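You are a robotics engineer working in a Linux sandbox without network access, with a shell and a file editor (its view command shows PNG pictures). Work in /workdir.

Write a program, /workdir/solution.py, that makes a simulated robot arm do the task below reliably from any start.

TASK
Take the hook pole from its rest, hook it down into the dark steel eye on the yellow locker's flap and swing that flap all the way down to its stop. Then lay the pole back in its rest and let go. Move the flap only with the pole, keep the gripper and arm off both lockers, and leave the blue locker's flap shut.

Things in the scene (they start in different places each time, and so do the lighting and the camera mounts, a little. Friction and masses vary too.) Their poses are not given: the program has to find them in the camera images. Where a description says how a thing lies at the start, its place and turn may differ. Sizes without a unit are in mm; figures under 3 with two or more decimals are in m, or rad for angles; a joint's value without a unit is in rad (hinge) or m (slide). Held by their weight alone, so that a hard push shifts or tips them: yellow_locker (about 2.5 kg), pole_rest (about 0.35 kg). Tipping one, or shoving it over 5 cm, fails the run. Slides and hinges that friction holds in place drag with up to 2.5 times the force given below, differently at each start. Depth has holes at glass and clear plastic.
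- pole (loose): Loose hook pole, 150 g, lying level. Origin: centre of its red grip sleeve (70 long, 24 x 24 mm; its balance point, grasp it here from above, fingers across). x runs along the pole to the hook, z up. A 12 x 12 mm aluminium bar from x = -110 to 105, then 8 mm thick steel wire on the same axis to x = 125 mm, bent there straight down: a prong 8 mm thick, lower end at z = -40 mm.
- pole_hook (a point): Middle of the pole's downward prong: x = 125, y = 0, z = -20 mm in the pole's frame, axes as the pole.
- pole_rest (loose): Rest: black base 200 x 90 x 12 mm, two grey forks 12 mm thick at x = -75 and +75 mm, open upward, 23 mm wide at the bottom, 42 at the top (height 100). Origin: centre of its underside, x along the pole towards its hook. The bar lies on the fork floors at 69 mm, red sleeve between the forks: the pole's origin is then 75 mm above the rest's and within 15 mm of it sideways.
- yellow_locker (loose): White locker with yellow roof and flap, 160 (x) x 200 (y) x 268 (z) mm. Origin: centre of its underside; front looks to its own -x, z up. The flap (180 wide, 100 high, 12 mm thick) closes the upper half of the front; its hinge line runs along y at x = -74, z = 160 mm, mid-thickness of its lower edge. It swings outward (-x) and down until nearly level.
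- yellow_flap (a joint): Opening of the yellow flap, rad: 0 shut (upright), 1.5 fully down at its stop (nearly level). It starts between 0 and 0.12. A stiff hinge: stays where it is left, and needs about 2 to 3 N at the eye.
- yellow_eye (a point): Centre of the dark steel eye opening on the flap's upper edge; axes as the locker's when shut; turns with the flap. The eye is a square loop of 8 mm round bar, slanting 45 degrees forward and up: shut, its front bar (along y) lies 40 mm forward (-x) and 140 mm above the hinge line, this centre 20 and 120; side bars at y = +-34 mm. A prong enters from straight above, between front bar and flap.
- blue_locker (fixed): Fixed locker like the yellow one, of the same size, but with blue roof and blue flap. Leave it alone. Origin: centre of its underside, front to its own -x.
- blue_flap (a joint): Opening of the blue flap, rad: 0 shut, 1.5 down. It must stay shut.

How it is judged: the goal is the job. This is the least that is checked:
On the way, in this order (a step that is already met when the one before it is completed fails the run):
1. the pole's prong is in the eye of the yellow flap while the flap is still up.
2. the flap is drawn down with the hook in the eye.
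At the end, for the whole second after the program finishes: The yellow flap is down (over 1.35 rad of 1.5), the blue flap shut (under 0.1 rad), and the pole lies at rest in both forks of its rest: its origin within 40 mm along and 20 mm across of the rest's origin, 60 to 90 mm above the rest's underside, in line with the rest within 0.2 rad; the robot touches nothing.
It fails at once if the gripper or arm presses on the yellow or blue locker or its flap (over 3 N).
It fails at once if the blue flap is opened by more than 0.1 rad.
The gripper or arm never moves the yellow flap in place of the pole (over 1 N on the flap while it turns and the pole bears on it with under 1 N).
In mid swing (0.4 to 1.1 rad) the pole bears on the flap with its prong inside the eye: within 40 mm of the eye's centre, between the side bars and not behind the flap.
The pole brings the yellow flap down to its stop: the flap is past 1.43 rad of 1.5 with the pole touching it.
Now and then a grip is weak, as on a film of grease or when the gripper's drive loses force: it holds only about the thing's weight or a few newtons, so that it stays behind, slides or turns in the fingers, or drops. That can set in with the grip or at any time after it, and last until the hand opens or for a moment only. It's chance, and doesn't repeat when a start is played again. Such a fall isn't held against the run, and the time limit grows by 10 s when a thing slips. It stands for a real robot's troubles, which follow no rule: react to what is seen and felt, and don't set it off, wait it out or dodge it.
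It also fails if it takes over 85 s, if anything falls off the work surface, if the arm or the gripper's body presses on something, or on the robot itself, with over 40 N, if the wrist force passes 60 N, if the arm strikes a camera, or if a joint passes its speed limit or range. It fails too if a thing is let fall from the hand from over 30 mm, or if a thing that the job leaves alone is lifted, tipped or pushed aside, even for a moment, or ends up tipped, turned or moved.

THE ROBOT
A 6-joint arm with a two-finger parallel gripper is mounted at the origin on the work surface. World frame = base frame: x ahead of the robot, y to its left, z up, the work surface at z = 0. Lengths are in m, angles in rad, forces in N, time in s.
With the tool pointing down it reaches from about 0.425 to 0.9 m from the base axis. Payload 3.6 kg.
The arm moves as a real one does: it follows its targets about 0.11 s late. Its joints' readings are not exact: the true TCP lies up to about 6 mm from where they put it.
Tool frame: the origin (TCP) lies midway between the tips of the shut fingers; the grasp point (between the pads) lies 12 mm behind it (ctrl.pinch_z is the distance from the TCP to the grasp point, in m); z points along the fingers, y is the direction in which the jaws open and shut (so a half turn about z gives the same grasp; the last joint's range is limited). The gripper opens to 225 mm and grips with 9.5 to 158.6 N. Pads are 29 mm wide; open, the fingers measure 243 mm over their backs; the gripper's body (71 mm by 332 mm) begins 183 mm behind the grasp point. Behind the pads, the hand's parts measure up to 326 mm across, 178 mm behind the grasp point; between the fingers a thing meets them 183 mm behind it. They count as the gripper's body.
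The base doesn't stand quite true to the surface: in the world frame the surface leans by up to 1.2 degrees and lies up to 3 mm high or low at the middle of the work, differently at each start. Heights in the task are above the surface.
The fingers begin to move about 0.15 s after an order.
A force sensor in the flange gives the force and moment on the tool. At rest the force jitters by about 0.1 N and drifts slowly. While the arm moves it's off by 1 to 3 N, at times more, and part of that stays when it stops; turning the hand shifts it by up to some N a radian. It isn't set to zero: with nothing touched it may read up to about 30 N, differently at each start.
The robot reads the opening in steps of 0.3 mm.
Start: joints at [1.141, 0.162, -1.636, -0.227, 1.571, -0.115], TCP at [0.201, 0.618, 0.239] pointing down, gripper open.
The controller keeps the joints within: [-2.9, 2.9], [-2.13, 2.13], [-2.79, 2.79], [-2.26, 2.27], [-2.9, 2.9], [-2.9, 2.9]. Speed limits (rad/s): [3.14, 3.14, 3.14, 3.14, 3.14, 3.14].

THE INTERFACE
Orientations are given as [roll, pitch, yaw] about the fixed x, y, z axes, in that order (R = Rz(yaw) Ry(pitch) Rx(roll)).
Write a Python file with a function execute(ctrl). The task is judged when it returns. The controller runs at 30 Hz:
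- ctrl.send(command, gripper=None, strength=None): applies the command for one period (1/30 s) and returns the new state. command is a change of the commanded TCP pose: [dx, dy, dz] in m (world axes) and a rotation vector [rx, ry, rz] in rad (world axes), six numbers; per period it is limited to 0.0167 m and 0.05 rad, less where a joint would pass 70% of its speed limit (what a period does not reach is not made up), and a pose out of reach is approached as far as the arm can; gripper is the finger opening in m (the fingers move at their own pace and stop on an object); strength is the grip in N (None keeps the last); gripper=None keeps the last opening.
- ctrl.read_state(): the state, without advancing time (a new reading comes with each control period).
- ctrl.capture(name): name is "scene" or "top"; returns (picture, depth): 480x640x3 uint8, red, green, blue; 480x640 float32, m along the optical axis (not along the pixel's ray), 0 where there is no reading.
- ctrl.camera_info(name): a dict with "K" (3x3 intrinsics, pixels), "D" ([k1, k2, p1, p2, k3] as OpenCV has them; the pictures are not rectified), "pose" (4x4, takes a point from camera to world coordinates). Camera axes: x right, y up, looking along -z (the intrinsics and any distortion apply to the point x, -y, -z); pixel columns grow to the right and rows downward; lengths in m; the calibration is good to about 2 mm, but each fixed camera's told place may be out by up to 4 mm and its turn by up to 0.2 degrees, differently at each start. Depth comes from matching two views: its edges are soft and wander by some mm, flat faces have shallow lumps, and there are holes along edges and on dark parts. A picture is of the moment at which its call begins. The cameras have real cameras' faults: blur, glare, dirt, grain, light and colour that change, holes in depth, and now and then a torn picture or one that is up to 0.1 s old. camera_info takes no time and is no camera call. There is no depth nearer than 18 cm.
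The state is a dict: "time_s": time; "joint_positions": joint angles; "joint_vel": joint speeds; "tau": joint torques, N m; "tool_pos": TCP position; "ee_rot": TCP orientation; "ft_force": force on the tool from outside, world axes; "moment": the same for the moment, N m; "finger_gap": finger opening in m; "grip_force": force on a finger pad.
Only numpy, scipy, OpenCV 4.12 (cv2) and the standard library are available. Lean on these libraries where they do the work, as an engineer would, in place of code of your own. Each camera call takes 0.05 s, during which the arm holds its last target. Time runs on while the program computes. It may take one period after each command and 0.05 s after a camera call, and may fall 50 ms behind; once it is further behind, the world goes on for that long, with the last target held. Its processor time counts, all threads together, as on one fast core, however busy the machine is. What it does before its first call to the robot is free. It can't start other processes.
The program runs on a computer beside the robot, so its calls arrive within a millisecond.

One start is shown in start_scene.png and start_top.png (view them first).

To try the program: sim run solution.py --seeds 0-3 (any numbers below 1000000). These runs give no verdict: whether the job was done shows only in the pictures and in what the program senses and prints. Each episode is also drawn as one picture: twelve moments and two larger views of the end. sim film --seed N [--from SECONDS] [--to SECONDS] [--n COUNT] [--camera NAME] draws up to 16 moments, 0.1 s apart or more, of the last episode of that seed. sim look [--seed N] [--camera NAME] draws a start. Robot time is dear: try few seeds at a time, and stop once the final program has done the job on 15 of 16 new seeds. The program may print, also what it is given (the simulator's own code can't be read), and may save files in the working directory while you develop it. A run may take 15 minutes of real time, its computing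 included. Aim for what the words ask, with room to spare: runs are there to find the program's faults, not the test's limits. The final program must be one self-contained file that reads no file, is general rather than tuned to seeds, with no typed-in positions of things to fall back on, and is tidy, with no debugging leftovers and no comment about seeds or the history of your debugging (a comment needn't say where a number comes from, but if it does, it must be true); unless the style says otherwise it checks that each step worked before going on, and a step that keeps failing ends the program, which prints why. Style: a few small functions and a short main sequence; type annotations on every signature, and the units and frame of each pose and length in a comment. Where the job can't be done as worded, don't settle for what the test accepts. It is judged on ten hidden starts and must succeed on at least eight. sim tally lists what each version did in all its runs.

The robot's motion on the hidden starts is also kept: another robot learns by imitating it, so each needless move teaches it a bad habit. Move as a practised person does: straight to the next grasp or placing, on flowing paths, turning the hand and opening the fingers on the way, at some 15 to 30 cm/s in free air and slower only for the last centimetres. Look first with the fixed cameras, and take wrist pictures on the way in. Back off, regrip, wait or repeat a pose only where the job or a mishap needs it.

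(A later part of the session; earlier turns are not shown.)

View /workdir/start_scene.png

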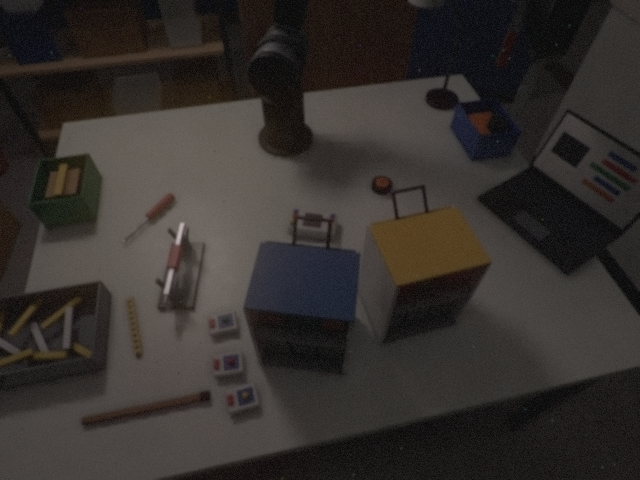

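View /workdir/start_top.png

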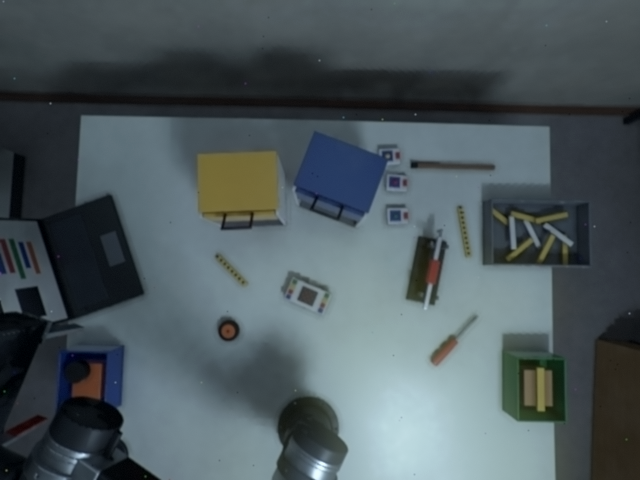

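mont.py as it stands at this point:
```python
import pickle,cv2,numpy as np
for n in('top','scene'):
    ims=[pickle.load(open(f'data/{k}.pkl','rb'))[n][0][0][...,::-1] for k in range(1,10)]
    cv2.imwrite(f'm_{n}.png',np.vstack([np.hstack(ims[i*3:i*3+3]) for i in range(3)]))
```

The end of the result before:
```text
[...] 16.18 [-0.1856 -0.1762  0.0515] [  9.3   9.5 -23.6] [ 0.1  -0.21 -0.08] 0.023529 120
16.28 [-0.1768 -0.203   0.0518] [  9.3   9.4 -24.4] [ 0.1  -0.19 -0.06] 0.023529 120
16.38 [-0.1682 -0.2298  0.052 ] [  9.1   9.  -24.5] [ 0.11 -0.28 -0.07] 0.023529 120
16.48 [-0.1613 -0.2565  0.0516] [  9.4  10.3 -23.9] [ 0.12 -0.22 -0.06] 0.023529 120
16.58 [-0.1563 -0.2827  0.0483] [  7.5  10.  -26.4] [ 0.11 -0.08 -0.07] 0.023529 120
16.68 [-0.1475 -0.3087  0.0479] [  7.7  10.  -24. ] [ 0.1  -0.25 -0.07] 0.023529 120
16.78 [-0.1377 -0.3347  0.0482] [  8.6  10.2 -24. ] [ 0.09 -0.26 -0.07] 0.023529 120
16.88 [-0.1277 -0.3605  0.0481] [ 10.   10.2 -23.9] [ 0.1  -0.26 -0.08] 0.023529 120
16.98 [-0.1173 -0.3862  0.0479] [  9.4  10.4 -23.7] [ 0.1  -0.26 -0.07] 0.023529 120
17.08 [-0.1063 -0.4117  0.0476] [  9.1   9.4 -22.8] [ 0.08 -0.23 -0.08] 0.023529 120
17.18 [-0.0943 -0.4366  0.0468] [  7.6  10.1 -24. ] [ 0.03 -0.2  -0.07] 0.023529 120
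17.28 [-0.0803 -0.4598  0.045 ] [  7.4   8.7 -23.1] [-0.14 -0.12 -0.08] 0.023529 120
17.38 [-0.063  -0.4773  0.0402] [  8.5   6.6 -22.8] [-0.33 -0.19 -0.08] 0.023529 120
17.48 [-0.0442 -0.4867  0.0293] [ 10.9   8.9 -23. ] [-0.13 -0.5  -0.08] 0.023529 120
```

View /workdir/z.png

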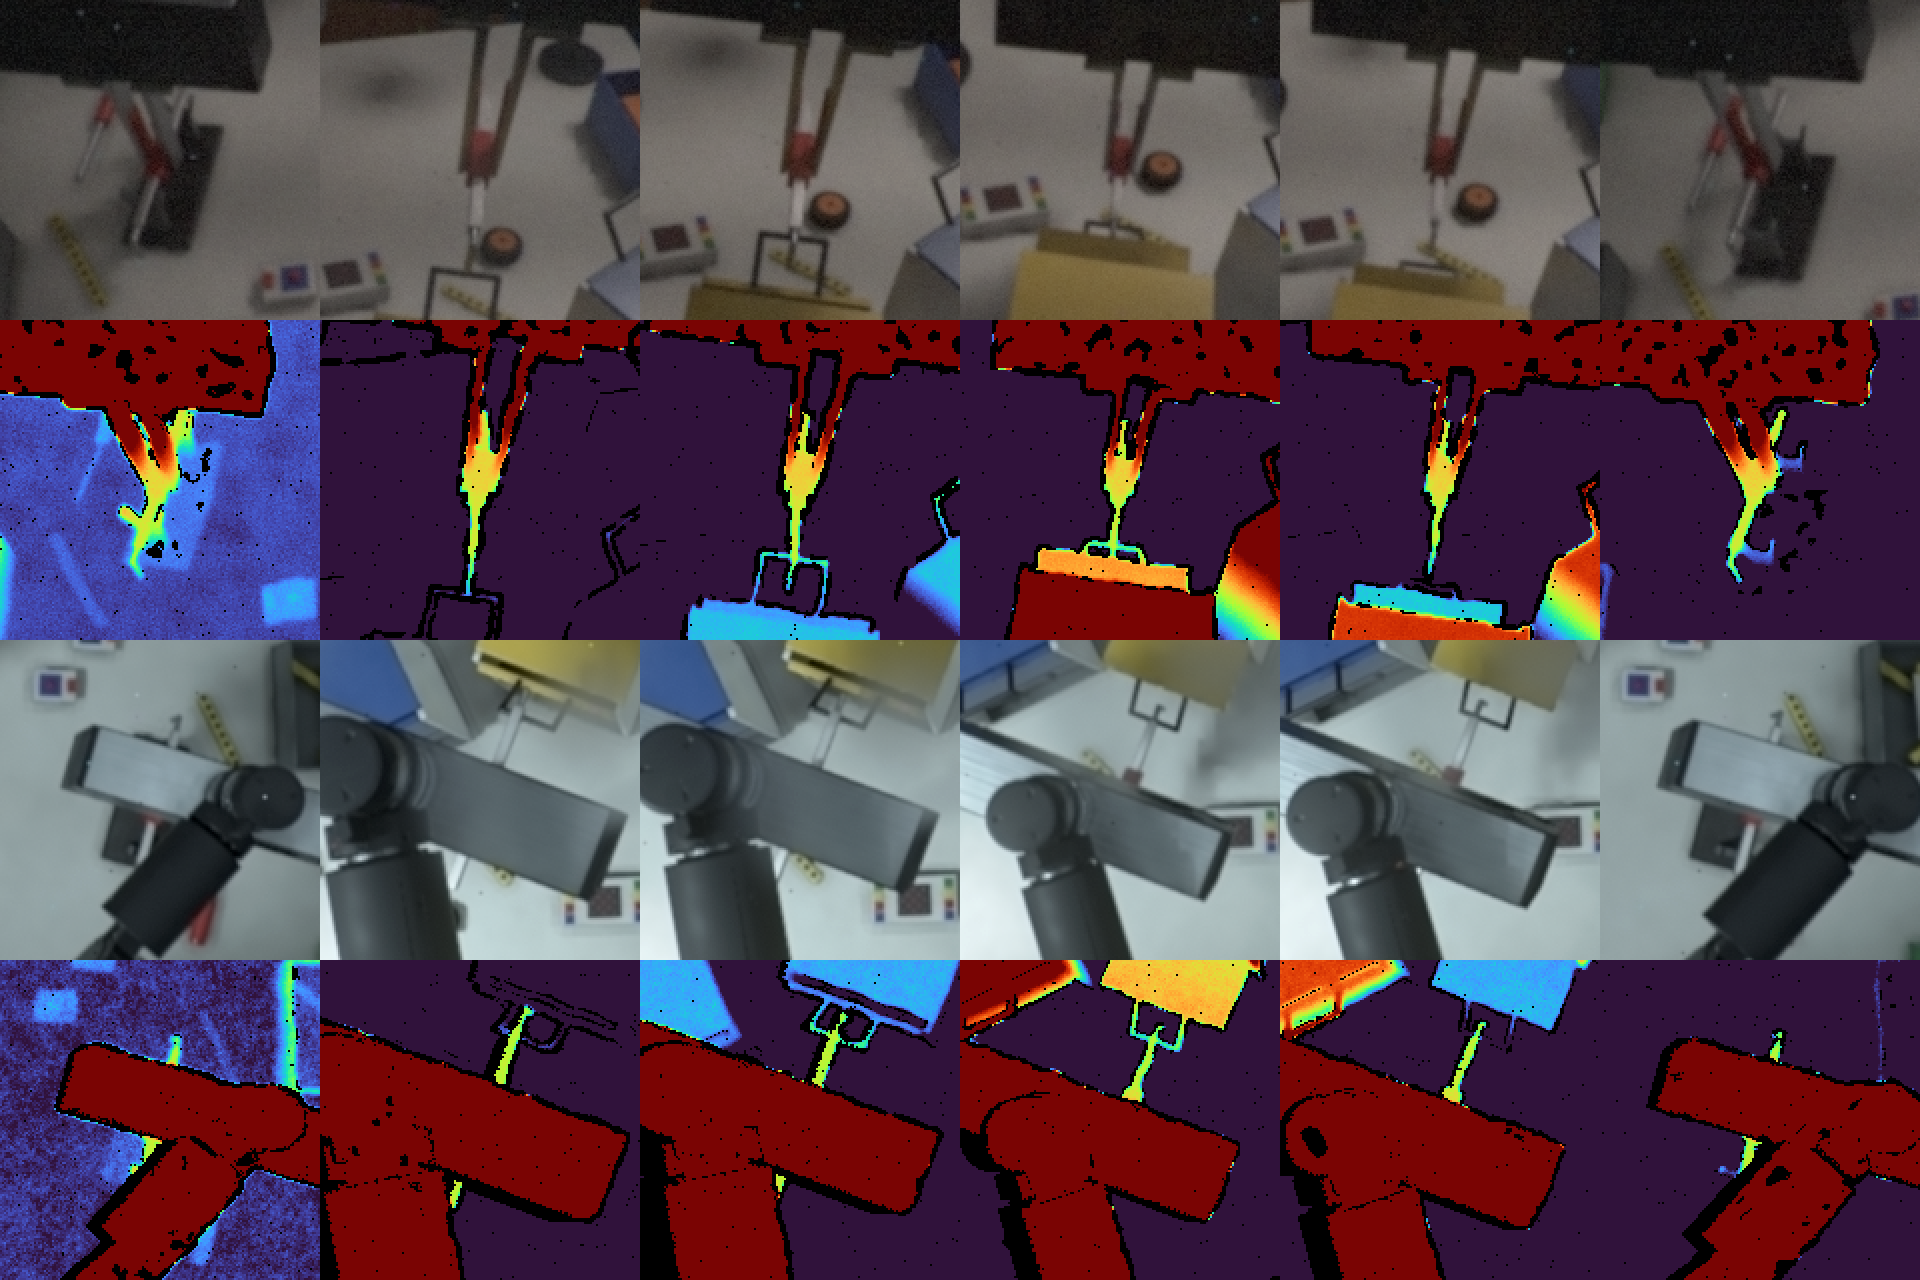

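```bash
cd /workdir; cat > solution.py <<'E'
"""Swing the yellow locker's flap down with the hook pole, then lay the pole back in its rest.

Lengths are in m, angles in rad, forces in N, times in s. A pose is a 4x4 matrix. Frames:
  table  the world frame levelled to the work surface; poses and points are in it unless noted
  hand   origin at the grasp point, x across the pads, y along the jaws' travel, z towards the wrist
  pole   origin at the centre of the sleeve, x towards the hook, z up
  hinge  the yellow locker's axes, with the origin at the middle of the flap's hinge line
"""
from dataclasses import dataclass
from typing import Any, Callable

import cv2
import numpy as np
from scipy.interpolate import BSpline
from scipy.ndimage import gaussian_filter1d
from scipy.optimize import least_squares
from scipy.spatial.transform import Rotation

Array = np.ndarray

ROOF_Z = 0.268                        # m, locker roof above the table
HINGE_X, HINGE_Z = -0.154, 0.160      # m, hinge line from the locker's back face and the table
BAR_RADIUS = np.hypot(0.040, 0.140)   # m, eye's front bar from the hinge line
BAR_LEAD = np.arctan2(0.040, 0.140)   # rad, by which that bar leads the flap
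FLAP_DOWN = 1.45                      # rad, a flap seen beyond this is at its stop
SEAT_Z = 0.075                        # m, seated pole above the table
CROOK_X, CROOK_Z = 0.117, -0.008      # m, pole frame: centre of a bar lying in the hook's corner
# m, hand frame: lower and upper corners of the hand's body, and of the space over the fingers or pole
BODY = np.array([[-0.036, -0.166, 0.178], [0.036, 0.166, 0.400]])
FINGERS = np.array([[-0.015, -0.040, -0.012], [0.015, 0.040, 0.400]])
CARRIED = np.array([[-0.110, -0.022, -0.040], [0.130, 0.022, 0.400]])
ROOM = 0.030                          # m, wanted between those boxes and the lockers
OVERHEAD_Z = 0.400                    # m, hand height at which the pole passes over everything
OPEN_GAP = 0.060                      # m, between the fingers
GRIP_FORCE, LOOSE_FORCE = 120.0, 10.0 # N
FAST, SWING, CREEP = 0.28, 0.11, 0.02 # m/s
PERIOD = 1 / 30                       # s
ROUNDS = 5


class Mishap(Exception):
    """A step went wrong in a way that another try may mend."""


class Failure(Exception):
    """The job can't go on."""


# ---------------------------------------------------------------- geometry

def pose(x: float = 0, y: float = 0, z: float = 0,
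         roll: float = 0, pitch: float = 0, yaw: float = 0) -> Array:
    """Pose from a position (m) and fixed-axis angles (rad)."""
    matrix = np.eye(4)
    matrix[:3, :3] = Rotation.from_euler("xyz", [roll, pitch, yaw]).as_matrix()
    matrix[:3, 3] = x, y, z
    return matrix


def coords(frame: Array) -> Array:
    """x, y, z (m), roll, pitch, yaw (rad) of a pose."""
    return np.r_[frame[:3, 3], Rotation.from_matrix(frame[:3, :3]).as_euler("xyz")]


def local(frame: Array, points: Array) -> Array:
    """Points (m) as seen from the given frame."""
    return (points - frame[:3, 3]) @ frame[:3, :3]


def raised(frame: Array, height: float) -> Array:
    """The pose moved straight up by height (m)."""
    return pose(z=height) @ frame


def curve(poses: list[Array], count: int = 300) -> Array:
    """Rows of coords along a curve from the first pose to the last that rounds off the others."""
    degree = min(2, len(poses) - 1)
    knots = np.r_[[0] * degree, np.linspace(0, 1, len(poses) - degree + 1), [1] * degree]
    return BSpline(knots, [coords(p) for p in poses], degree)(np.linspace(0, 1, count))


def room(hand: Array, boxes: list[Array], obstacles: Array) -> float:
    """Distance (m, at most ROOM) from boxes in the hand frame to the obstacle points."""
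    points = local(hand, obstacles)
    return min(np.linalg.norm(points - np.clip(points, *box), axis=1).min(initial=ROOM) for box in boxes)


def first_clear(hands: list[Array], obstacles: Array) -> Array:
    """The first of the hand poses that has room enough, else the roomiest."""
    best = max(hands, key=lambda hand: room(hand, [BODY, FINGERS], obstacles))
    if room(best, [BODY, FINGERS], obstacles) < ROOM / 3:
        raise Failure("the hand can't get at the pole without touching a locker")
    return best


def route(start: Array, goal: Array, rise: float, drop: float, load: Array, obstacles: Array) -> list[Array]:
    """Hand poses that lead up by rise (m), across and down by drop (m), round or over the lockers."""
    low = max(start[2, 3] + rise, goal[2, 3] + drop)
    for height, inset in ((low, 0), (low, 0.1), (low, 0.2), (max(low, OVERHEAD_Z), 0)):
        ends = [raised(end, height - end[2, 3]) for end in (start, goal)]
        middle = (coords(ends[0]) + coords(ends[1])) / 2
        middle[:2] *= 1 - inset
        way = [raised(start, rise / 2), ends[0], pose(*middle), ends[1], raised(goal, drop / 3), goal]
        across = [p for p in curve([start] + way, 40)
                  if min(np.linalg.norm(p[:2] - end[:2, 3]) for end in ends) > ROOM]
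        if all(room(pose(*p), [BODY, load], obstacles) >= ROOM for p in across):
            break
    return way


# ---------------------------------------------------------------- seeing

class Camera:
    """A fixed camera, levelled to the work surface as it sees it."""

    def __init__(self, ctrl: Any, name: str) -> None:
        self.ctrl, self.name = ctrl, name
        info = ctrl.camera_info(name)
        mount = np.asarray(info["pose"])  # camera in the world frame
        pixels = np.stack(np.meshgrid(np.arange(640.0), np.arange(480.0)), -1).reshape(-1, 1, 2)
        flat = cv2.undistortPoints(pixels, np.asarray(info["K"]), np.asarray(info["D"])).reshape(480, 640, 2)
        rays = np.dstack([flat[..., 0], -flat[..., 1], -np.ones((480, 640))]) @ mount[:3, :3].T
        points = (mount[:3, 3] + rays * ctrl.capture(name)[1][..., None])[::6, ::6].reshape(-1, 3)
        x, y, z = points[np.abs(points[:, 2]) < 0.04].T
        fit = least_squares(lambda c: c[0] * x + c[1] * y + c[2] - z, np.zeros(3), loss="cauchy", f_scale=0.003).x
        self.table = pose(z=fit[2], roll=fit[1], pitch=-fit[0])  # table in the world frame
        self.origin = local(self.table, mount[:3, 3]).astype(np.float32)
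        self.rays = (rays @ self.table[:3, :3]).astype(np.float32)

    def look(self) -> tuple[Array, Array]:
        """Each pixel's HSV colour and its point (m, NaN where there is no depth)."""
        picture, depth = self.ctrl.capture(self.name)
        hsv = cv2.cvtColor(cv2.GaussianBlur(picture, (3, 3), 0), cv2.COLOR_RGB2HSV)
        return hsv, self.origin + self.rays * np.where(depth > 0, depth, np.nan)[..., None]


@dataclass
class Scene:
    hinge: Array      # pose of the hinge frame
    flap: float       # rad, the yellow flap's opening
    pole: Array       # pose of the pole, its roll left out
    rest: Array       # pose of the rest
    seated: bool      # whether the pole lies in both forks
    prong_side: int   # +1 or -1 if a seated pole's prong points along its +y or -y, else 0
    obstacles: Array  # m, points on the lockers and other tall things


def blobs(mask: Array, least: int) -> list[Array]:
    """Masks of the connected patches of at least so many pixels, the largest first."""
    solid = cv2.morphologyEx(mask.astype(np.uint8), cv2.MORPH_OPEN, np.ones((3, 3)))
    _, labels, stats, _ = cv2.connectedComponentsWithStats(solid)
    areas = stats[:, cv2.CC_STAT_AREA]
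    return [labels == i for i in np.argsort(-areas) if i > 0 and areas[i] >= least]


def find_hinge(top: Camera, hsv: Array, points: Array) -> Array:
    """Pose of the hinge frame, from the outline of the yellow roof."""
    yellow = (hsv[..., 0] > 8) & (hsv[..., 0] < 42) & (hsv[..., 1] > 45)
    for blob in blobs(yellow & ~(np.abs(points[..., 2] - ROOF_Z) > 0.012), 2000):
        rays = top.rays[blob]
        roof = top.origin + rays * ((ROOF_Z - top.origin[2]) / rays[:, 2:])
        centre, _, degrees = cv2.minAreaRect(roof[:, :2].copy())
        facing = np.arctan2(centre[1], centre[0])  # the front is the side turned most to the robot
        frames = [pose(*centre, yaw=facing + (np.radians(degrees) + turn - facing + np.pi / 2) % np.pi - np.pi / 2)
                  for turn in (0, np.pi / 2)]
        frame = min(frames, key=lambda f: np.ptp(local(f, roof)[:, 0]))
        x, y, _ = local(frame, roof).T
        if abs(np.ptp(y) - 0.200) < 0.02 and abs(np.ptp(x) - 0.155) < 0.025:
            return frame @ pose(x=np.percentile(x, 99) + 0.002 + HINGE_X, z=HINGE_Z)
    raise Mishap("the yellow locker is not seen")


def find_flap(points: Array, hinge: Array) -> float:
    """The flap's opening (rad), from its inner face if that shows, else from the eye's front bar."""
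    x, y, z = local(hinge, points[points[..., 2] > 0.11]).T
    radius, angle = np.hypot(x, z), np.arctan2(-x, z)
    face = (np.abs(y) < 0.075) & (np.abs(radius - 0.070) < 0.02) & (angle > 0.35)
    if face.sum() > 150:
        return float(np.median(angle[face] + 0.006 / radius[face]))
    bar = (np.abs(y) < 0.040) & (np.abs(radius - BAR_RADIUS) < 0.01) & (angle > 0.18)
    if bar.sum() < 8:
        raise Mishap("the yellow flap's eye is not seen")
    return float(np.median(angle[bar]) - BAR_LEAD)


def line_frame(points: Array) -> Array:
    """Pose on a line fitted to the points (m), its x along the line and away from the robot."""
    fit = cv2.fitLine(points.astype(np.float32), cv2.DIST_WELSCH, 0.008, 0.001, 0.001).ravel()
    along = fit[:3] * np.sign(fit[0])
    return pose(*fit[3:], pitch=-np.arcsin(along[2]), yaw=np.arctan2(along[1], along[0]))


def find_pole(hsv: Array, points: Array) -> Array:
    """Pose of the pole: a red patch with a bar running out of both its ends."""
    red = ((hsv[..., 0] < 10) | (hsv[..., 0] > 165)) & (hsv[..., 1] > 60)
    aloft = (points[..., 2] > 0.009) & (points[..., 2] < 0.33)
    cloud = points[aloft]
    for blob in blobs(red & aloft, 70):
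        sleeve = points[blob]
        sleeve = sleeve[np.abs(sleeve[:, 2] - np.median(sleeve[:, 2])) < 0.02]
        near = cloud[np.linalg.norm(cloud - sleeve.mean(0), axis=1) < 0.14]
        frame = line_frame(sleeve)
        for width in (0.020, 0.013):
            frame = line_frame(near[np.linalg.norm(local(frame, near)[:, 1:], axis=1) < width])
        frame = frame @ pose(x=np.percentile(local(frame, sleeve)[:, 0], [5, 95]).mean())
        x, y, z = local(frame, near).T
        on_axis = x[(np.abs(y) < 0.007) & (np.abs(z) < 0.012)]
        spans = np.histogram(on_axis, np.linspace(-0.1, 0.1, 21))[0]
        if np.count_nonzero(spans) >= 18 and len(sleeve) < 500:
            turned = np.sum(on_axis < -0.116) > 2 * np.sum(on_axis > 0.116) + 3  # the hook end is longer
            return frame @ pose(z=-0.004, yaw=np.pi * turned)
    raise Mishap("the pole is not seen")


def find_rest(points: Array, guess: Array) -> Array:
    """Pose of the rest, from the horns of its forks close to a guessed pose."""
    x, y, z = local(guess, points[(points[..., 2] > 0.06) & (points[..., 2] < 0.11)]).T
    forks = []
    for end in (-0.075, 0.075):
        horns = (np.abs(x - end) < 0.035) & (np.abs(y) > 0.012) & (np.abs(y) < 0.05)
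        if horns.sum() < 8:
            return guess
        forks.append([np.median(x[horns]), np.percentile(y[horns], [3, 97]).mean()])
    along = np.subtract(forks[1], forks[0])
    return guess @ pose(*np.mean(forks, 0), yaw=np.arctan2(along[1], along[0]))


def survey(top: Camera, rest: Array | None) -> Scene:
    """Find everything from above; rest is the rest's last known pose."""
    for _ in range(4):
        hsv, points = top.look()
        try:
            hinge, pole = find_hinge(top, hsv, points), find_pole(hsv, points)
            flap = find_flap(points, hinge)
            break
        except Mishap as mishap:
            why = str(mishap)
    else:
        raise Failure(why)
    x, y, _, _, _, yaw = coords(pole)
    rest = find_rest(points, pose(x, y, yaw=yaw) if rest is None else rest)
    offset = coords(np.linalg.inv(raised(rest, SEAT_Z)) @ pole)
    seated = bool(np.all(np.abs(offset) < [0.033, 0.015, 0.010, np.inf, 0.08, 0.12]))
    if seated:
        pole = pose(x, y, SEAT_Z, yaw=yaw)
    tip = local(pole, points[points[..., 2] > 0.06])
    sideways = np.sign(tip[np.all(np.abs(np.abs(tip) - [0.125, 0.028, 0]) < 0.014, axis=1) & (tip[:, 0] > 0), 1]).sum()
    arm = cv2.dilate((points[..., 2] > 0.33).astype(np.uint8), np.ones((11, 11))) > 0
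    tall = points[(points[..., 2] > 0.12) & ~arm][::4]
    return Scene(hinge, flap, pole, rest, seated, int(np.sign(sideways)) if abs(sideways) > 8 else 0, tall)


def find_grip(camera: Camera, hand: Array) -> Array | None:
    """Pose of the hand in the frame of the pole it holds, which can slide and turn between the pads."""
    x, y, z = local(hand, camera.look()[1].reshape(-1, 3)).T
    beside_fingers = (np.abs(y) < 0.02) & (np.hypot(x, z) < 0.175) & ((np.abs(x) > 0.025) | (z < -0.025))
    x, z = x[beside_fingers], z[beside_fingers]
    turns = np.arange(-1.4, 1.4, 0.02)[:, None]
    votes = [np.histogram(row, np.arange(-0.03, 0.04, 0.002))[0] for row in z * np.cos(turns) - x * np.sin(turns)]
    votes = gaussian_filter1d(np.array(votes, float), 2, axis=1)
    best, level = np.unravel_index(votes.argmax(), votes.shape)
    turn, height = turns[best, 0], -0.029 + 0.002 * level
    on_axis = np.abs(z * np.cos(turn) - x * np.sin(turn) - height) < 0.01
    along = (x * np.cos(turn) + z * np.sin(turn))[on_axis]
    if len(along) < 40:
        return None
    slides = np.arange(-0.09, 0.09, 0.002)[:, None]
    filled = np.unique(np.round(along / 0.002)) * 0.002 - slides
    fit = np.sum(np.abs(filled - 0.009) < 0.12, axis=1) - 2 * np.sum(np.abs(np.abs(filled - 0.009) - 0.13) < 0.01, axis=1)
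    slide = slides[fit == fit.max()].min()
    return pose(x=-slide, z=0.005 - height, pitch=turn)


def has_slipped(seen: Array | None, grip: Array) -> bool:
    """Whether the hand's pose on the pole (pole frame) is seen to differ from what it was."""
    return seen is not None and bool(np.any(np.abs(coords(seen) - coords(grip))[[0, 2, 4]] > [0.02, 0.018, 0.08]))


# ---------------------------------------------------------------- moving

class Arm:
    """Moves the hand frame in the table frame, and watches the wrist force and the grip."""

    def __init__(self, ctrl: Any, table: Array) -> None:
        self.ctrl, self.table = ctrl, table             # table in the world frame
        self.tool = pose(z=-ctrl.pinch_z, roll=np.pi)   # TCP in the hand frame
        self.state = ctrl.read_state()
        self.target = self.hand()
        self.forces = [np.asarray(self.state["ft_force"])] * 15  # N, world axes, one per period
        self.held_gap: float | None = None              # m, finger gap while the pole is held

    def hand(self) -> Array:
        """The hand's measured pose."""
        tcp = pose(*self.state["tool_pos"], *self.state["ee_rot"])  # world frame
        return np.linalg.inv(self.table) @ tcp @ np.linalg.inv(self.tool)

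    def step(self, target: Array, gap: float | None = None, strength: float | None = None) -> None:
        """Command a hand pose for one period, with a finger gap (m) and a grip (N) if given."""
        old, new = self.table @ self.target @ self.tool, self.table @ target @ self.tool
        turn = Rotation.from_matrix(new[:3, :3] @ old[:3, :3].T).as_rotvec()
        self.state = self.ctrl.send(np.r_[new[:3, 3] - old[:3, 3], turn], gripper=gap, strength=strength)
        self.target = target
        self.forces.append(np.asarray(self.state["ft_force"]))
        if self.held_gap is not None and self.state["finger_gap"] < self.held_gap - 0.005:
            self.held_gap = None
            raise Mishap("the sleeve slipped out of the fingers")

    def jolt(self) -> Array:
        """Change of the force on the hand (N, world axes) over the last third of a second."""
        return self.forces[-1] - np.median(self.forces[-15:-5], axis=0)

    def move(self, way: list[Array], speed: float = FAST, final: float = 0.06, creep: float = 0.0,
             until: Callable[[], bool] = lambda: False, gap: float | None = None) -> bool:
        """Follow a curve by the poses at speed (m/s), slowing to final (m/s) for the last creep (m).

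        Returns whether until() cut the move short.
        """
        path = curve([self.target] + way)
        lengths = np.linalg.norm(np.diff(path, axis=0) * [1, 1, 1, 0.25, 0.25, 0.25], axis=1)
        left = np.cumsum(lengths[::-1])[::-1]
        times = np.r_[0, np.cumsum(lengths / np.clip(final + 4 * (left - creep), final, speed))]
        ticks = np.arange(-5 * PERIOD, times[-1] + 6 * PERIOD, PERIOD)
        steps = np.column_stack([np.interp(ticks, times, column) for column in path.T])
        for row in gaussian_filter1d(steps, 2.5, axis=0, mode="nearest", radius=5):
            self.step(pose(*row), gap)
            if until():
                self.step(self.hand())
                return True
            if np.linalg.norm(self.jolt()) > 20:
                self.step(self.hand())
                raise Mishap("the hand or the pole ran into something")
        return False

    def settle(self, done: Callable[[], bool], gap: float | None = None, strength: float | None = None) -> bool:
        """Hold still until done(), for a second at most; returns whether it came true."""
        for _ in range(30):
            self.step(self.target, gap, strength)
            if done():
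                return True
        return False

    def still(self) -> bool:
        return bool(np.abs(self.state["joint_vel"]).max() < 0.02)

    def let_go(self) -> None:
        self.held_gap = None
        if not self.settle(lambda: self.state["finger_gap"] > 0.036, OPEN_GAP):
            raise Failure("the fingers don't open")


# ---------------------------------------------------------------- the steps of the job

def pick_up(arm: Arm, scene: Scene) -> Array:
    """Grasp the sleeve, leaning back if a locker is close; returns the hand's pose in the pole frame."""
    depth = min(0.005, scene.pole[2, 3] - 0.019)  # m, grasp point below the pole's axis
    hand = first_clear([scene.pole @ pose(z=-depth, pitch=lean) for lean in (0, -0.1, -0.2, -0.3, -0.4, 0.3)],
                       scene.obstacles)
    arm.move(route(arm.target, hand, 0, 0.16, FINGERS, scene.obstacles), gap=OPEN_GAP)
    firm = arm.settle(lambda: arm.state["grip_force"] > 0.8 * GRIP_FORCE, 0.0, GRIP_FORCE)
    if not firm or abs(arm.state["finger_gap"] - 0.024) > 0.004:
        arm.let_go()
        raise Mishap("the fingers didn't close firmly on the sleeve")
    arm.held_gap = arm.state["finger_gap"]
    return np.linalg.inv(scene.pole) @ hand


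def hooked(hinge: Array, flap: float, slack: float, lift: float, pitch: float = 0) -> Array:
    """Pose of the pole with its crook slack (m) behind and lift (m) above the eye's bar at a flap angle."""
    bar = BAR_RADIUS * np.array([-np.sin(flap + BAR_LEAD), 0, np.cos(flap + BAR_LEAD)])  # m, hinge frame
    return hinge @ pose(*bar, pitch=pitch) @ pose(x=slack - CROOK_X, z=lift - CROOK_Z)


def hook_in(arm: Arm, side: Camera, scene: Scene, grip: Array) -> None:
    """Carry the pole over the eye and lower the prong into it."""
    goal = hooked(scene.hinge, scene.flap, 0.015, 0.010) @ grip
    way = route(arm.target, goal, 0.1, 0.1, CARRIED, scene.obstacles)
    if arm.move(way, until=lambda: np.linalg.norm(arm.target[:3, 3] - goal[:3, 3]) < 0.04 and arm.jolt()[2] > 6):
        raise Mishap("the hook came down on something instead of into the eye")
    arm.settle(arm.still)
    if has_slipped(find_grip(side, arm.hand()), grip) and has_slipped(find_grip(side, arm.hand()), grip):
        raise Mishap("the pole has shifted in the fingers")


def swing_down(arm: Arm, side: Camera, scene: Scene, grip: Array) -> None:
    """Draw the eye along its arc until the stop is felt: first the prong pulls, then the shaft presses."""
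    unloaded = np.mean(arm.forces[-3:], axis=0)
    next_glance = arm.state["time_s"] + 0.7

    def at_stop() -> bool:
        nonlocal next_glance
        x, _, z = local(scene.hinge, (arm.hand() @ np.linalg.inv(grip) @ pose(CROOK_X, 0, CROOK_Z))[:3, 3])
        angle = np.arctan2(-x, z)
        drag = (np.mean(arm.forces[-4:], axis=0) - unloaded) @ scene.hinge[:3, :3] @ [np.cos(angle), 0, np.sin(angle)]
        if drag < 1.2 and arm.state["time_s"] > next_glance:
            if has_slipped(find_grip(side, arm.hand()), grip) and has_slipped(find_grip(side, arm.hand()), grip):
                raise Mishap("the pole gives way in the fingers")
            next_glance = arm.state["time_s"] + 0.3
        return angle - BAR_LEAD > 1.42 and arm.jolt()[2] > 3

    lean = coords(grip)[4]  # rad; undone on the way, since the swing ends close to the robot's base
    way = [hooked(scene.hinge, flap, np.interp(flap, [0.7, 1.2], [0, 0.006]), np.interp(flap, [0.3, 0.9], [0.008, 0]),
                  -lean * np.clip(flap - scene.flap, 0, 1)) @ grip
           for flap in np.linspace(scene.flap + 0.03, 1.62, 30)]
    if not arm.move(way, SWING, CREEP, 0.026, at_stop):
        raise Mishap("the flap's stop was not felt")


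def lay_down(arm: Arm, side: Camera, scene: Scene, grip: Array) -> None:
    """Lift the pole clear, carry it to the rest, lower it onto the forks and let go."""
    seat = scene.pole if scene.seated else raised(scene.rest, SEAT_Z)

    def seated_hand(held: Array) -> Array:
        x, _, z, _, pitch, _ = coords(held)
        x, pitch = np.clip(x, -0.04, 0.04), np.clip(pitch, -0.5, 0.5)
        return first_clear([seat @ pose(x, 0, z, pitch=pitch - lean) for lean in np.arange(0, 0.9, 0.1)],
                           scene.obstacles)

    arm.held_gap = arm.state["finger_gap"]
    seen = find_grip(side, arm.hand())
    sure = scene.seated and not has_slipped(seen, grip)
    goal = seated_hand(seen if has_slipped(seen, grip) else grip)
    way = route(arm.target, goal, 0.1, 0.14, CARRIED, scene.obstacles)
    way[0] = way[0] @ pose(x=0.006)  # eases the prong off the eye's bar
    margin = 0.002 if sure else 0.012  # m, by which the forks may be met early or late
    if not sure:
        arm.move(way[:-3] + [raised(goal, 0.12)])
        arm.settle(arm.still)
        seen = find_grip(side, arm.hand())
        goal = goal if seen is None else seated_hand(seen)
        way = [raised(goal, 0.07), goal]
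    way[-1] = raised(goal, -margin)

    def landed() -> bool:
        return arm.target[2, 3] < goal[2, 3] + 0.06 and arm.jolt()[2] > 5

    if arm.move(way, FAST, CREEP, 2 * margin, landed) and arm.target[2, 3] > goal[2, 3] + 0.015:
        arm.step(arm.target, strength=LOOSE_FORCE)  # one end is down: let the pole pivot level
        arm.move(way[-1:], 2 * CREEP, CREEP, until=lambda: arm.jolt()[2] > 8)
    arm.let_go()


def turn_prong_down(arm: Arm, scene: Scene) -> None:
    """Roll a pole that lies on its side in the rest by pressing its prong down with the shut fingers."""
    hand = first_clear([scene.pole @ pose(0.125, scene.prong_side * reach, -0.022, pitch=lean, yaw=yaw)
                        for reach, lean, yaw in ((0.027, 0, 0), (0.032, 0, np.pi / 2), (0.027, -0.4, 0))],
                       scene.obstacles)
    arm.move(route(arm.target, hand, 0, 0.18, FINGERS, scene.obstacles), final=0.04, creep=0.04, gap=0.0)
    arm.move([pose(*scene.pole[:3, 1] * scene.prong_side * 0.015) @ hand])


def stand_aside(arm: Arm, scene: Scene) -> None:
    """Lift the open hand and swing it out beyond the rest, so that the top camera sees all the work."""
    bearing = np.arctan2(scene.rest[1, 3], scene.rest[0, 3]) - 0.6
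    aside = pose(0.5 * np.cos(bearing), 0.5 * np.sin(bearing), 0.33, yaw=bearing / 2)
    arm.move(route(arm.target, aside, 0.06, 0, FINGERS, scene.obstacles), final=FAST, gap=OPEN_GAP)


def handle_pole(arm: Arm, side: Camera, scene: Scene) -> bool:
    """Take the pole, open the flap if it lay ready for that, and lay it in the rest; True if all went well."""
    well = scene.seated
    grip = pick_up(arm, scene)
    try:
        if scene.seated:
            hook_in(arm, side, scene, grip)
            swing_down(arm, side, scene, grip)
    except Mishap as mishap:
        print(f"{mishap}; laying it down")
        well = False
        arm.settle(lambda: arm.still() and arm.state["grip_force"] > 0)
    if arm.state["finger_gap"] < 0.008:
        raise Mishap("the pole is out of the hand")
    lay_down(arm, side, scene, grip)
    return well


def do_job(ctrl: Any) -> None:
    top, side = Camera(ctrl, "top"), Camera(ctrl, "scene")
    arm = Arm(ctrl, top.table)
    scene = survey(top, None)
    for _ in range(ROUNDS):
        well = False
        try:
            if scene.seated and scene.prong_side:
                turn_prong_down(arm, scene)
            else:
                well = handle_pole(arm, side, scene)
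        except Mishap as mishap:
            print(mishap)
        if well:
            arm.move([raised(arm.target, 0.12), raised(arm.target, 0.12) @ pose(x=-0.11)], final=FAST)
        else:
            stand_aside(arm, scene)
        arm.settle(arm.still)
        scene = survey(top, scene.rest)
        if scene.seated and scene.flap > FLAP_DOWN:
            print(f"Done: the flap is seen at {scene.flap:.2f} rad and the pole in its rest.")
            return
    raise Failure(f"not done after {ROUNDS} rounds")


def execute(ctrl: Any) -> None:
    try:
        do_job(ctrl)
    except (Failure, Mishap) as failure:
        print(f"Stopped: {failure}.")
E
cat > off.py <<'E'
import sys,time,pickle
from solution import *
np.set_printoptions(precision=4,suppress=True,linewidth=190)
class Fake:
    def __init__(s,info,fr): s.info=info;s.fr=fr;s.i=0
    def camera_info(s,n): return s.info[n]
    def capture(s,n): s.i+=1; return s.fr[n][s.i%len(s.fr[n])]
if __name__=='__main__':
  for k in range(10):
    d=pickle.load(open(f'data/{k}.pkl','rb'));c=Fake({n:d[n+'_info'] for n in('top','scene')},d)
    t=time.time();top=Camera(c,'top');t1=time.time()
    for i in range(3):
        t2=time.time();s=survey(top,None);t2=time.time()-t2
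        print(k,coords(s.hinge)[[0,1,5]],'%.3f'%s.flap,coords(s.pole)[[0,1,2,5]],coords(np.linalg.inv(s.rest)@s.pole)[[0,1,5]],s.seated,s.prong_side,len(s.obstacles),'%.2f %.2f'%(t1-t,t2))
    hsv,p=top.look();side=Camera(c,'scene')
    print('   raw pole',coords(find_pole(hsv,p))[[2,4]],'side flap %.3f'%find_flap(side.look()[1],s.hinge),'room',[round(room(s.pole@pose(z=-.005,pitch=-l),[BODY],s.obstacles),3) for l in(0,.1,.2)])
  d=pickle.load(open('runs/0.pkl','rb'))
  c=Fake(d['info'],{'top':[d['caps'][1][3]],'scene':[d['caps'][0][3]]});top=Camera(c,'top');side=Camera(c,'scene');s=survey(top,None)
  for tag,n,st,fr in d['caps'][2:]:
    c.fr[n]=[fr];hand=np.linalg.inv(top.table)@pose(*st['tool_pos'],*st['ee_rot'])@pose(roll=np.pi)@pose(z=.0115)
    t=time.time();g=find_grip(top if n=='top' else side,hand);t=time.time()-t
    print(tag,n,None if g is None else coords(g)[[0,2,4]],'%.3f'%t,find_flap((top if n=='top' else side).look()[1],s.hinge))
E
python3 off.py
```

```text
0 [ 0.6449  0.1337 -0.3572] 0.095 [ 0.4626 -0.322   0.075  -0.2742] [0.0036 0.0045 0.0081] True 0 3693 0.09 0.03
0 [ 0.6454  0.1351 -0.3693] 0.103 [ 0.4635 -0.3228  0.075  -0.2709] [0.005  0.0058 0.007 ] True 0 3725 0.09 0.03
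0 [ 0.6449  0.1333 -0.3481] 0.094 [ 0.4627 -0.3237  0.075  -0.2784] [0.0049 0.0051 0.0056] True 0 3730 0.09 0.03
   raw pole [0.0758 0.0173] side flap 0.214 room [np.float64(0.03), np.float64(0.03), np.float64(0.03)]
1 [ 0.6154  0.2642 -0.3002] -0.008 [ 0.4674 -0.3845  0.075   0.1507] [-0.0071  0.0049 -0.0176] True 0 3667 0.08 0.03
1 [ 0.6161  0.2661 -0.3342] -0.007 [ 0.4674 -0.3838  0.075   0.1577] [-0.0067  0.0059 -0.012 ] True 0 3664 0.08 0.03
1 [ 0.6191  0.2662 -0.3429] 0.013 [ 0.4675 -0.3846  0.075   0.1481] [-0.0065  0.006  -0.0191] True 0 3661 0.08 0.03
   raw pole [0.076  0.0088] side flap 0.046 room [np.float64(0.03), np.float64(0.03), np.float64(0.03)]
2 [0.6732 0.11   0.1008] 0.059 [ 0.4805 -0.3009  0.075   0.1051] [-0.0038  0.0081  0.001 ] True 0 3492 0.07 0.03
2 [0.674  0.1111 0.103 ] 0.055 [ 0.4808 -0.301   0.075   0.1204] [-0.0025  0.0077 -0.0039] True 0 3517 0.07 0.03
2 [0.6748 0.1125 0.0927] 0.075 [ 0.481  -0.3008  0.075   0.1021] [-0.0023  0.007   0.0193] True 0 3533 0.07 0.03
   raw pole [0.077  0.0284] side flap 0.180 room [np.float64(0.03), np.float64(0.03), np.float64(0.03)]
3 [ 0.5834  0.2977 -0.2222] -0.014 [ 0.5289 -0.2326  0.075   0.0683] [0.0051 0.0077 0.0091] True 0 3461 0.06 0.03
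3 [ 0.5834  0.2985 -0.2324] -0.012 [ 0.5304 -0.2327  0.075   0.0629] [0.007  0.0081 0.0243] True 0 3438 0.06 0.04
3 [ 0.5844  0.3008 -0.2602] -0.016 [ 0.529  -0.233   0.075   0.0786] [0.0063 0.0069 0.0235] True 0 3443 0.06 0.03
   raw pole [ 0.0769 -0.0122] side flap 0.096 room [np.float64(0.03), np.float64(0.03), np.float64(0.03)]
4 [ 0.7131  0.0216 -0.4258] 0.093 [ 0.5492 -0.2269  0.075   0.1668] [0.0125 0.0041 0.0258] True 0 3710 0.05 0.03
4 [ 0.712   0.0198 -0.4091] 0.091 [ 0.5498 -0.2257  0.075   0.1776] [0.0134 0.0042 0.0366] True 0 3753 0.05 0.03
4 [ 0.714   0.0261 -0.4559] 0.082 [ 0.548  -0.2266  0.075   0.1801] [0.0119 0.0012 0.0195] True 0 3764 0.05 0.03
   raw pole [0.0744 0.0044] side flap 0.181 room [np.float64(0.03), np.float64(0.03), np.float64(0.03)]
5 [0.5079 0.3809 0.0103] 0.087 [ 0.4025 -0.2632  0.075   0.2735] [0.0079 0.0065 0.0056] True 0 3568 0.05 0.04
5 [0.5086 0.3802 0.0164] 0.099 [ 0.4024 -0.2636  0.075   0.2812] [0.0087 0.0061 0.0207] True 0 3469 0.05 0.05
5 [0.5086 0.381  0.0098] 0.080 [ 0.4022 -0.263   0.075   0.2796] [0.0084 0.0053 0.0033] True 0 3429 0.05 0.04
   raw pole [ 0.0776 -0.0277] side flap 0.241 room [np.float64(0.03), np.float64(0.03), np.float64(0.03)]
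6 [ 0.6156 -0.046   0.1641] 0.028 [ 0.4164 -0.298   0.075   0.2873] [0.0075 0.0058 0.0109] True 0 4195 0.05 0.03
6 [ 0.6117 -0.045   0.1471] 0.009 [ 0.4167 -0.2987  0.075   0.2696] [ 0.0073  0.0058 -0.0034] True 0 4188 0.05 0.03
6 [ 0.614  -0.0452  0.15  ] 0.015 [ 0.4163 -0.2986  0.075   0.2871] [ 0.0068  0.0045 -0.0024] True 0 4220 0.05 0.03
   raw pole [ 0.0761 -0.0111] side flap 0.062 room [np.float64(0.03), np.float64(0.03), np.float64(0.03)]
7 [0.5408 0.2526 0.1902] 0.043 [ 0.427  -0.4322  0.075  -0.0141] [-0.0005  0.0078  0.0287] True 0 3566 0.04 0.03
7 [0.5415 0.251  0.2022] 0.042 [ 0.4269 -0.4321  0.075  -0.0149] [-0.0011  0.0076  0.0203] True 0 3569 0.04 0.03
7 [0.5411 0.2515 0.2059] 0.044 [ 0.427  -0.4311  0.075  -0.0133] [-0.0005  0.0072  0.0689] True 0 3554 0.04 0.04
   raw pole [0.0764 0.0091] side flap 0.151 room [np.float64(0.03), np.float64(0.03), np.float64(0.03)]
8 [0.5986 0.021  0.0353] 0.058 [ 0.514  -0.2275  0.075  -0.2031] [ 0.0068  0.0054 -0.0026] True 0 3967 0.05 0.04
8 [0.5962 0.0209 0.0353] 0.050 [ 0.5148 -0.228   0.075  -0.1912] [ 0.0074  0.0038 -0.0075] True 0 3990 0.05 0.04
8 [0.599  0.0224 0.0306] 0.061 [ 0.5151 -0.2276  0.075  -0.1967] [ 0.0077  0.0027 -0.0105] True 0 3999 0.05 0.04
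   raw pole [0.0753 0.0141] side flap 0.139 room [np.float64(0.013), np.float64(0.03), np.float64(0.03)]
9 [0.5897 0.2801 0.1813] 0.035 [ 0.3956 -0.2166  0.075   0.2035] [0.0109 0.0057 0.012 ] True 0 3388 0.06 0.04
9 [0.5905 0.2812 0.181 ] 0.047 [ 0.3957 -0.2172  0.075   0.1885] [0.011  0.0043 0.0123] True 0 3501 0.06 0.04
9 [0.5892 0.2786 0.1924] 0.033 [ 0.3958 -0.2173  0.075   0.2077] [0.0112 0.0037 0.0191] True 0 3421 0.06 0.04
   raw pole [0.0761 0.0006] side flap 0.197 room [np.float64(0.03), np.float64(0.03), np.float64(0.03)]
gripped scene [-0.08   0.034 -0.36 ] 0.047 0.23644665960177547
gripped top [-0.046  0.034 -0.32 ] 0.020 0.10091313438398025
hover scene [ 0.012 -0.002 -0.02 ] 0.024 0.2055155707201064
hover top [-0.006 -0.002 -0.02 ] 0.026 0.0968000811262561
in scene [-0.038 -0.022 -0.5  ] 0.022 0.23732717681023907
in top [-0.004 -0.002 -0.02 ] 0.021 0.09804393894009356
low scene [-0.044  0.034  0.34 ] 0.022 1.410568620541653
low top [-0.046  0.016  0.22 ] 0.022 1.4066497332266534
out scene [-0.052 -0.018 -0.38 ] 0.019 1.5006438204422077
out top [-0.046 -0.02  -0.4  ] 0.021 1.5030089505130577
over scene [-0.04  -0.032 -1.2  ] 0.021 1.4971616836386146
over top [ 0.09  -0.032  1.12 ] 0.019 1.4973456570948398
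end scene [-0.044 -0.032 -1.3  ] 0.020 1.5062880388527207
end top [ 0.09  -0.032  1.24 ] 0.020 1.500669796923963
```

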